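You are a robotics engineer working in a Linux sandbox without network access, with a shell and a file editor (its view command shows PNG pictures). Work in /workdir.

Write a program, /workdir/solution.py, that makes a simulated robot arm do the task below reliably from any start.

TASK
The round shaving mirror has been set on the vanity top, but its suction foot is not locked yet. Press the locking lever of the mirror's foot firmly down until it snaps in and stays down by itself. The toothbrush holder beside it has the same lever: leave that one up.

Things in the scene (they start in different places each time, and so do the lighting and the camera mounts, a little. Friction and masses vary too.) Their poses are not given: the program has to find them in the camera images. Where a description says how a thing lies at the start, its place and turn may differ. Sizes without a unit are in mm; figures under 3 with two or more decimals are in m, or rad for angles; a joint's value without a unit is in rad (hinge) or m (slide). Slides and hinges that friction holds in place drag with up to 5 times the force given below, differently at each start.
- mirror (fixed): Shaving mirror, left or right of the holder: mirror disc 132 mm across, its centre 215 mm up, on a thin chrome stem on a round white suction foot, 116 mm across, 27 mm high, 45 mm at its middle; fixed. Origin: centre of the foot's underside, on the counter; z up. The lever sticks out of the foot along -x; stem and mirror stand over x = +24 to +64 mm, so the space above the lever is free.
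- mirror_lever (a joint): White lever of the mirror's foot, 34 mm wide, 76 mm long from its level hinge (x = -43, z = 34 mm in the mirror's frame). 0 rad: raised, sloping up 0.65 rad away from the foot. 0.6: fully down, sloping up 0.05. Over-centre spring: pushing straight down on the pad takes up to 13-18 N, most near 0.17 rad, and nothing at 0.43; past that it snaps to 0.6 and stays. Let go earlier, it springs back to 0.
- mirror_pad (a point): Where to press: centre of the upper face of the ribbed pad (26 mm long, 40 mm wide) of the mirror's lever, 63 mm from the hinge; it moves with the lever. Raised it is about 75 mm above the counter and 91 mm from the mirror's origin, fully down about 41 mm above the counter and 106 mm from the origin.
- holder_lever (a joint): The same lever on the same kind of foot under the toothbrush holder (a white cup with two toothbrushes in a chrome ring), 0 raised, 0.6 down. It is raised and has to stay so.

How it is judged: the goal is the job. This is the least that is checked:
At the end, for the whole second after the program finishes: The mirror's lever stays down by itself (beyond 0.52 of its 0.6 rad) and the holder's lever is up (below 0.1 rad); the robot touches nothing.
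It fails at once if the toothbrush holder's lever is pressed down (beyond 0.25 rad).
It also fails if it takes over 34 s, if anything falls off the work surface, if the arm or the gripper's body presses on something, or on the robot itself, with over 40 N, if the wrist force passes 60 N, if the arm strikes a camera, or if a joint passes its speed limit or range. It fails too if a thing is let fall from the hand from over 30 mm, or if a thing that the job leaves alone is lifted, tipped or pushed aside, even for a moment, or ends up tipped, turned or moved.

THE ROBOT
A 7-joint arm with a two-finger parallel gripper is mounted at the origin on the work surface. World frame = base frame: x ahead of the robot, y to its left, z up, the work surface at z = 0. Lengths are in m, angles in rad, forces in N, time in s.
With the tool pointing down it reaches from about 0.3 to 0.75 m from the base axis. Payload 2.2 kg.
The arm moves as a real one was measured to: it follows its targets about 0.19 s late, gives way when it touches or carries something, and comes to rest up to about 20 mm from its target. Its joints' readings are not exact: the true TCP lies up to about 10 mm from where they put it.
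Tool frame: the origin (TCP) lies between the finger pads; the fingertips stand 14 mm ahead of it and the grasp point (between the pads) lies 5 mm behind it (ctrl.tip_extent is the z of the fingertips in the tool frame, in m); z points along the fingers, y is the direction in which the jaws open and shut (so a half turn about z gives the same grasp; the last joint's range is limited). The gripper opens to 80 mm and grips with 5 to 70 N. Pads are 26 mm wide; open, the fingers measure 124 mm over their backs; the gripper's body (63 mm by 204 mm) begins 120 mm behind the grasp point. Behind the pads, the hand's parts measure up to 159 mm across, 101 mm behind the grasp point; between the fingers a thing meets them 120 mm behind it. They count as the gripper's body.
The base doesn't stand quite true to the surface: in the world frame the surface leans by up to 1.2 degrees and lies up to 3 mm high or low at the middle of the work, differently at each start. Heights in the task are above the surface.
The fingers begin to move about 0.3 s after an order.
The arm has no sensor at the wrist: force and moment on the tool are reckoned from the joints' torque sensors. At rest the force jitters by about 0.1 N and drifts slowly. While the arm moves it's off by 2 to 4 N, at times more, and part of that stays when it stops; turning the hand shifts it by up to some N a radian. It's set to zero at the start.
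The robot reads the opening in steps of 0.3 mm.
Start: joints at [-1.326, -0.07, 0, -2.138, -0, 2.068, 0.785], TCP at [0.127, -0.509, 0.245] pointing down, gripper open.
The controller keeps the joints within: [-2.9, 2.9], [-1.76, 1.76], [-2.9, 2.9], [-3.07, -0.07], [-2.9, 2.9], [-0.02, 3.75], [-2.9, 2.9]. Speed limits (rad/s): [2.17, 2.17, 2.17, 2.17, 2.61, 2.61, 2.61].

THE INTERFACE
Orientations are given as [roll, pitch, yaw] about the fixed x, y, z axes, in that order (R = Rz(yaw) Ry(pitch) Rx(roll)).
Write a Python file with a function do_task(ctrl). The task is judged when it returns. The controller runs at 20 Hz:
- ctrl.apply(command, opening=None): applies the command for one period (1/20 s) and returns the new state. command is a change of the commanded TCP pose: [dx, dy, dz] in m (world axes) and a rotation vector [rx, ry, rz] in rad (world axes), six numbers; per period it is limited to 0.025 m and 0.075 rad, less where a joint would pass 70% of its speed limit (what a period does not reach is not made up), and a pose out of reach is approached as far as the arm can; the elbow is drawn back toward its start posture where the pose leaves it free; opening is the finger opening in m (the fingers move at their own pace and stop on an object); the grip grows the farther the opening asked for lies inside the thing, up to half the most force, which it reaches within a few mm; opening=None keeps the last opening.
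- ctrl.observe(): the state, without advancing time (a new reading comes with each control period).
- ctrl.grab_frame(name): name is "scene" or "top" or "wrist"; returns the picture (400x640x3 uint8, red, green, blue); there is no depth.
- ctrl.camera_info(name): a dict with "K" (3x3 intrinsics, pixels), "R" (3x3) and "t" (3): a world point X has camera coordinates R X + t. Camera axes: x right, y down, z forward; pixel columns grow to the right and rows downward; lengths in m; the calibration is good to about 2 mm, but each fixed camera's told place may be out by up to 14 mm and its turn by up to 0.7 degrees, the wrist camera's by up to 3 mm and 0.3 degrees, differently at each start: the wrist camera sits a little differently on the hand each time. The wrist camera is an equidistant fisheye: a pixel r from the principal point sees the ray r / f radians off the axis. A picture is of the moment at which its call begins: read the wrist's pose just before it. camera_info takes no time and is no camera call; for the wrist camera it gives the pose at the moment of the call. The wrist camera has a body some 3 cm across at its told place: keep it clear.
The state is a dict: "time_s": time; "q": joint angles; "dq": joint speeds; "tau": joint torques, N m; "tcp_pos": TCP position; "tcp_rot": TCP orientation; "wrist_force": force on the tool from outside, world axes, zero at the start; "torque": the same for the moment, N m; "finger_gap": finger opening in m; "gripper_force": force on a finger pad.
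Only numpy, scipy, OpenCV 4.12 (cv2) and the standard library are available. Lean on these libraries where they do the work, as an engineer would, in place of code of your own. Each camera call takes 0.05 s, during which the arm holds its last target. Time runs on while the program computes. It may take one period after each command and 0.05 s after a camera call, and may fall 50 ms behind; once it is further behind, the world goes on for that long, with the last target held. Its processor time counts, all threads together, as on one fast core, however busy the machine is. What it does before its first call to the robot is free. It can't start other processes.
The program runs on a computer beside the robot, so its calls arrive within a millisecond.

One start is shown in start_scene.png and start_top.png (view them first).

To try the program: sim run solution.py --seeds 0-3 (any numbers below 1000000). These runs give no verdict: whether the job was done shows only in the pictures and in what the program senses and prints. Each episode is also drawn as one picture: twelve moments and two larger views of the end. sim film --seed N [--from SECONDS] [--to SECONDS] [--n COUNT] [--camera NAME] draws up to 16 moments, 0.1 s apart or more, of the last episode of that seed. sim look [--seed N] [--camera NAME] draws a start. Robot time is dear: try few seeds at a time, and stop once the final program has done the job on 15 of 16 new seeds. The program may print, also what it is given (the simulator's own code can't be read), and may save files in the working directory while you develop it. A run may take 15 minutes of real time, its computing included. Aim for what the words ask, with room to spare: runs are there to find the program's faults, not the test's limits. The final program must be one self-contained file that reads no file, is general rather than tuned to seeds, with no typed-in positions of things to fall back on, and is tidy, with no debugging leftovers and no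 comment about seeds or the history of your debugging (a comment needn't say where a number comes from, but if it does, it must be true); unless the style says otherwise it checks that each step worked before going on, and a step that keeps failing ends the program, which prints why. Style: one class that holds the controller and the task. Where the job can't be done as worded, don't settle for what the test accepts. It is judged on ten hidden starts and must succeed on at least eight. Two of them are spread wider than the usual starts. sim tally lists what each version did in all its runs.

View /workdir/start_scene.png

View /workdir/start_top.png

```bash
cd /workdir; ls -la; sim --help; sim look --help; sim run --help; nproc
```

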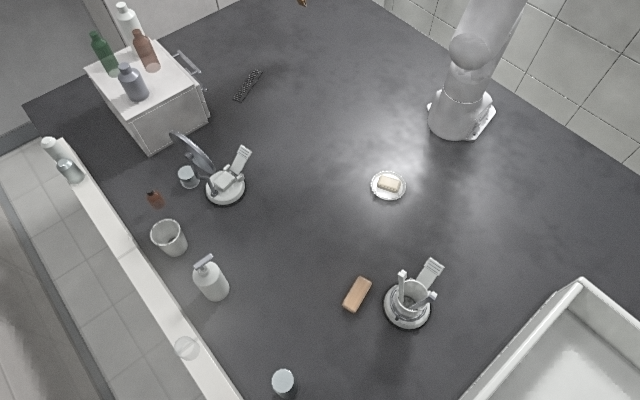

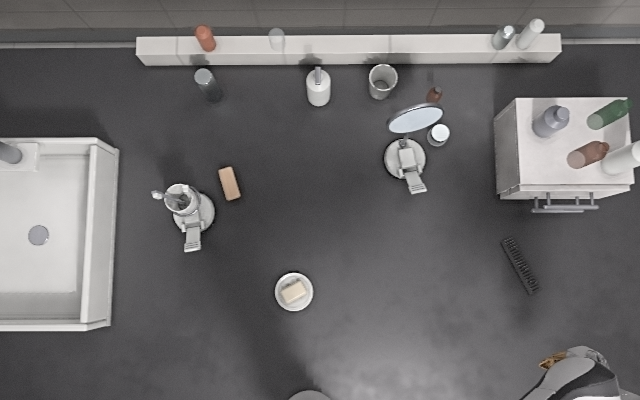

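```text
total 652
drwxr-xr-x  3 agent agent   4096 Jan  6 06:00 .
drwxr-xr-x 23 root  root    4096 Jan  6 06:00 ..
drwxr-xr-x  2 agent agent   4096 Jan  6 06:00 pics
-rw-r--r--  1 agent agent 339421 Jan  1  1970 start_scene.png
-rw-r--r--  1 agent agent 312664 Jan  1  1970 start_top.png
usage: sim [-h] {run,look,film,tally} ...

positional arguments:
  {run,look,film,tally}

options:
  -h, --help            show this help message and exit
usage: sim look [-h] [--seed SEED] [--camera CAMERA]

options:
  -h, --help       show this help message and exit
  --seed SEED
  --camera CAMERA
usage: sim run [-h] [--seeds SEEDS] [--film] program

positional arguments:
  program

options:
  -h, --help     show this help message and exit
  --seeds SEEDS
  --film
4
```

```bash
cd /workdir; for s in 1 2 3 4 5 6; do sim look --seed $s --camera top; done; sim look --seed 1 --camera wrist; sim look --seed 1; ls pics; python3 -c "import cv2,scipy,numpy;print(cv2.__version__,scipy.__version__,numpy.__version__)"
```

```text
picture: /workdir/pics/look_1.png
picture: /workdir/pics/look_2.png
picture: /workdir/pics/look_3.png
picture: /workdir/pics/look_4.png
picture: /workdir/pics/look_5.png
picture: /workdir/pics/look_6.png
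picture: /workdir/pics/look_7.png
picture: /workdir/pics/look_8.png
look_1.png
look_2.png
look_3.png
look_4.png
look_5.png
look_6.png
look_7.png
look_8.png
4.12.0 1.16.1 2.3.5
```

```bash
cd /workdir; python3 -c "
import cv2,numpy as np
I=[cv2.imread(f'pics/look_{i}.png') for i in range(1,9)]
print([i.shape for i in I])
cv2.imwrite('m.png',np.vstack([np.hstack(I[i:i+2]) for i in range(0,8,2)]))"
```

View /workdir/m.png

```text
[(400, 640, 3), (400, 640, 3), (400, 640, 3), (400, 640, 3), (400, 640, 3), (400, 640, 3), (400, 640, 3), (400, 640, 3)]
```

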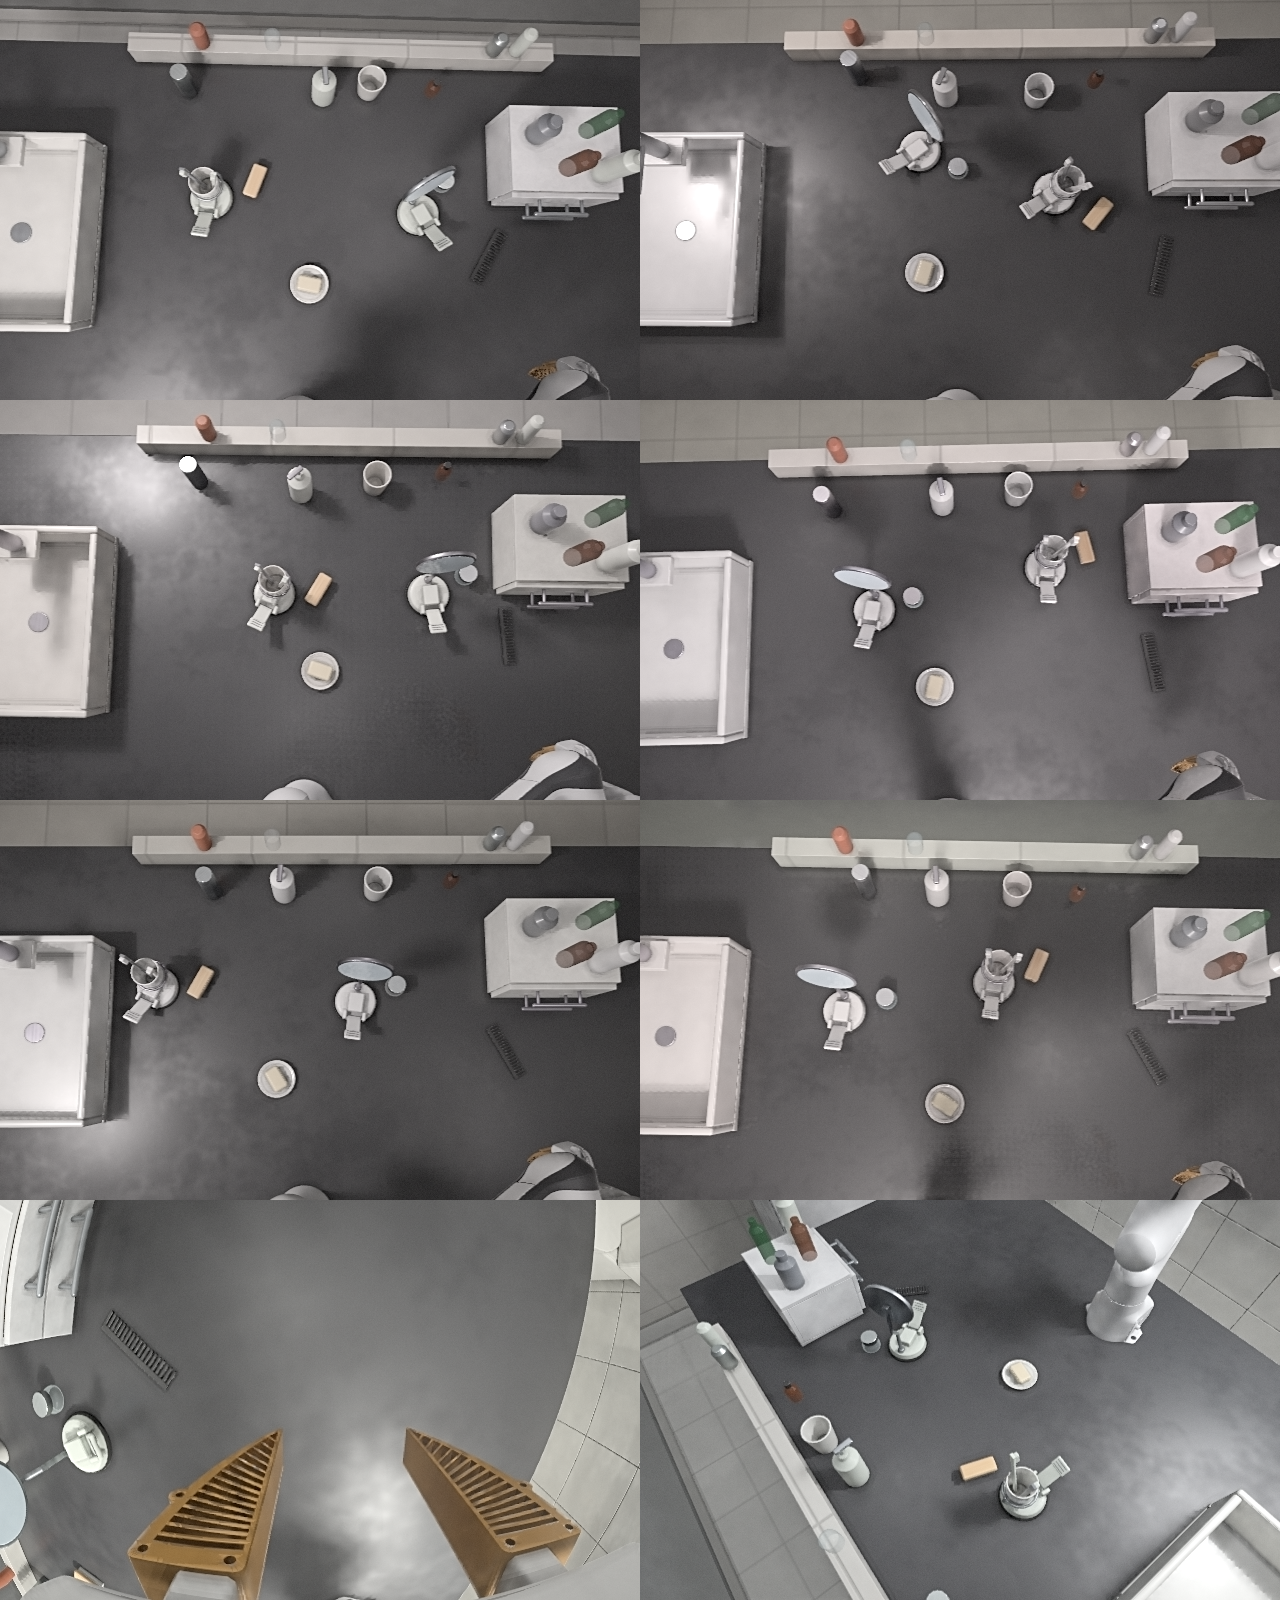

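```bash
cd /workdir; mkdir -p data; cat > grab.py <<'E'
import numpy as np, pickle, time, hashlib
def do_task(ctrl):
    d={'state':ctrl.observe()}
    for n in ('top','scene','wrist'):
        d[n]=(ctrl.grab_frame(n),ctrl.camera_info(n))
    k=hashlib.md5(d['top'][0].tobytes()).hexdigest()[:6]
    pickle.dump(d,open(f'/workdir/data/s_{k}.pkl','wb'))
    print(k, ctrl.tip_extent, [a for a in dir(ctrl) if a[0]!='_'])
    np.set_printoptions(precision=4,suppress=True)
    print(d['state'])
    for n in ('top','scene','wrist'):
        c=d[n][1]; print(n,c,-np.array(c['R']).T@c['t'])
E
sim run grab.py --seeds 1-2
```

```text
seed 1: ran (1.45 s)
  peaks (forces smoothed over 0.04 s; joint_speed as a share of its limit): {'wrist_N': 0.07, 'joint_speed': 0.0}
  printed:
    8bfe38 0.014 ['Unreachable', 'apply', 'camera_info', 'grab_frame', 'observe', 'tip_extent']
    {'time_s': 0.0, 'q': array([-1.326 , -0.0646,  0.    , -2.1402,  0.    ,  2.0673,  0.785 ]), 'dq': array([-0.0006,  0.0002,  0.0012,  0.0009,  0.0007,  0.0008,  0.0004]), 'tau': array([  0.4221, -28.8089,   0.4735,  23.5476,   0.6193,   2.6649,
             0.0975]), 'tcp_pos': array([ 0.1269, -0.5079,  0.2412]), 'tcp_rot': array([-3.1416,  0.0083, -1.326 ]), 'wrist_force': array([0., 0., 0.]), 'torque': array([ 0.0042, -0.0096,  0.0028]), 'gripper_force': 0.0, 'finger_gap': 0.080385}
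    top {'K': array([[496.6387,   0.    , 318.8217],
           [  0.    , 496.6387, 208.5368],
           [  0.    ,   0.    ,   1.    ]]), 'R': array([[ 0.0149, -0.9997,  0.0199],
           [-0.9928, -0.0171, -0.1189],
           [ 0.1192, -0.018 , -0.9927]]), 't': array([-0.0369,  0.5212,  1.2208])} [ 0.3724 -0.006   1.2746]
    scene {'K': array([[401.4646,   0.    , 321.3603],
           [  0.    , 401.4646, 199.3032],
           [  0.    ,   0.    ,   1.    ]]), 'R': array([[-0.7946,  0.6071,  0.0027],
           [ 0.5247,  0.6889, -0.5001],
           [-0.3055, -0.3959, -0.866 ]]), 't': array([ 0.4511, -0.2348,  1.2035])} [0.8493 0.3644 0.9236]
    wrist {'K': array([[309.7069,   0.    , 313.0311],
           [  0.    , 309.7069, 203.6882],
           [  0.    ,   0.    ,   1.    ]]), 'R': array([[-0.97  , -0.243 , -0.0004],
           [-0.2342,  0.9345,  0.2682],
           [-0.0648,  0.2603, -0.9634]]), 't': array([0.0229, 0.47  , 0.558 ])} [ 0.1684 -0.5789  0.4115]
seed 2: ran (1.45 s)
  peaks (forces smoothed over 0.04 s; joint_speed as a share of its limit): {'wrist_N': 0.1, 'joint_speed': 0.0}
  printed:
    d9fdbf 0.014 ['Unreachable', 'apply', 'camera_info', 'grab_frame', 'observe', 'tip_extent']
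    {'time_s': 0.0, 'q': array([-1.326 , -0.0646,  0.    , -2.1401, -0.    ,  2.0673,  0.785 ]), 'dq': array([ 0.0005,  0.0015,  0.0002,  0.    ,  0.0003,  0.0009, -0.0001]), 'tau': array([ -0.2449, -28.6091,  -0.2972,  23.5541,   0.5741,   2.6714,
             0.042 ]), 'tcp_pos': array([ 0.1269, -0.5079,  0.2412]), 'tcp_rot': array([ 3.1416,  0.0083, -1.3259]), 'wrist_force': array([0., 0., 0.]), 'torque': array([ 0.0011,  0.0055, -0.003 ]), 'gripper_force': 0.0, 'finger_gap': 0.080385}
    top {'K': array([[496.6387,   0.    , 318.8217],
           [  0.    , 496.6387, 208.5368],
           [  0.    ,   0.    ,   1.    ]]), 'R': array([[ 0.0012, -0.999 , -0.0447],
           [-0.9906,  0.0049, -0.1365],
           [ 0.1366,  0.0445, -0.9896]]), 't': array([-0.0007,  0.5235,  1.2221])} [ 0.3517 -0.0577  1.2808]
    scene {'K': array([[401.4646,   0.    , 321.3603],
           [  0.    , 401.4646, 199.3032],
           [  0.    ,   0.    ,   1.    ]]), 'R': array([[-0.8054,  0.5924,  0.0206],
           [ 0.5104,  0.7108, -0.484 ],
           [-0.3013, -0.3793, -0.8748]]), 't': array([ 0.4225, -0.2213,  1.1944])} [0.8131 0.3601 0.9291]
    wrist {'K': array([[309.7069,   0.    , 313.0311],
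           [  0.    , 309.7069, 203.6882],
           [  0.    ,   0.    ,   1.    ]]), 'R': array([[-0.97  , -0.243 , -0.0004],
           [-0.2342,  0.9345,  0.2682],
           [-0.0648,  0.2603, -0.9634]]), 't': array([0.0229, 0.47  , 0.558 ])} [ 0.1684 -0.5789  0.4115]
2 run
```

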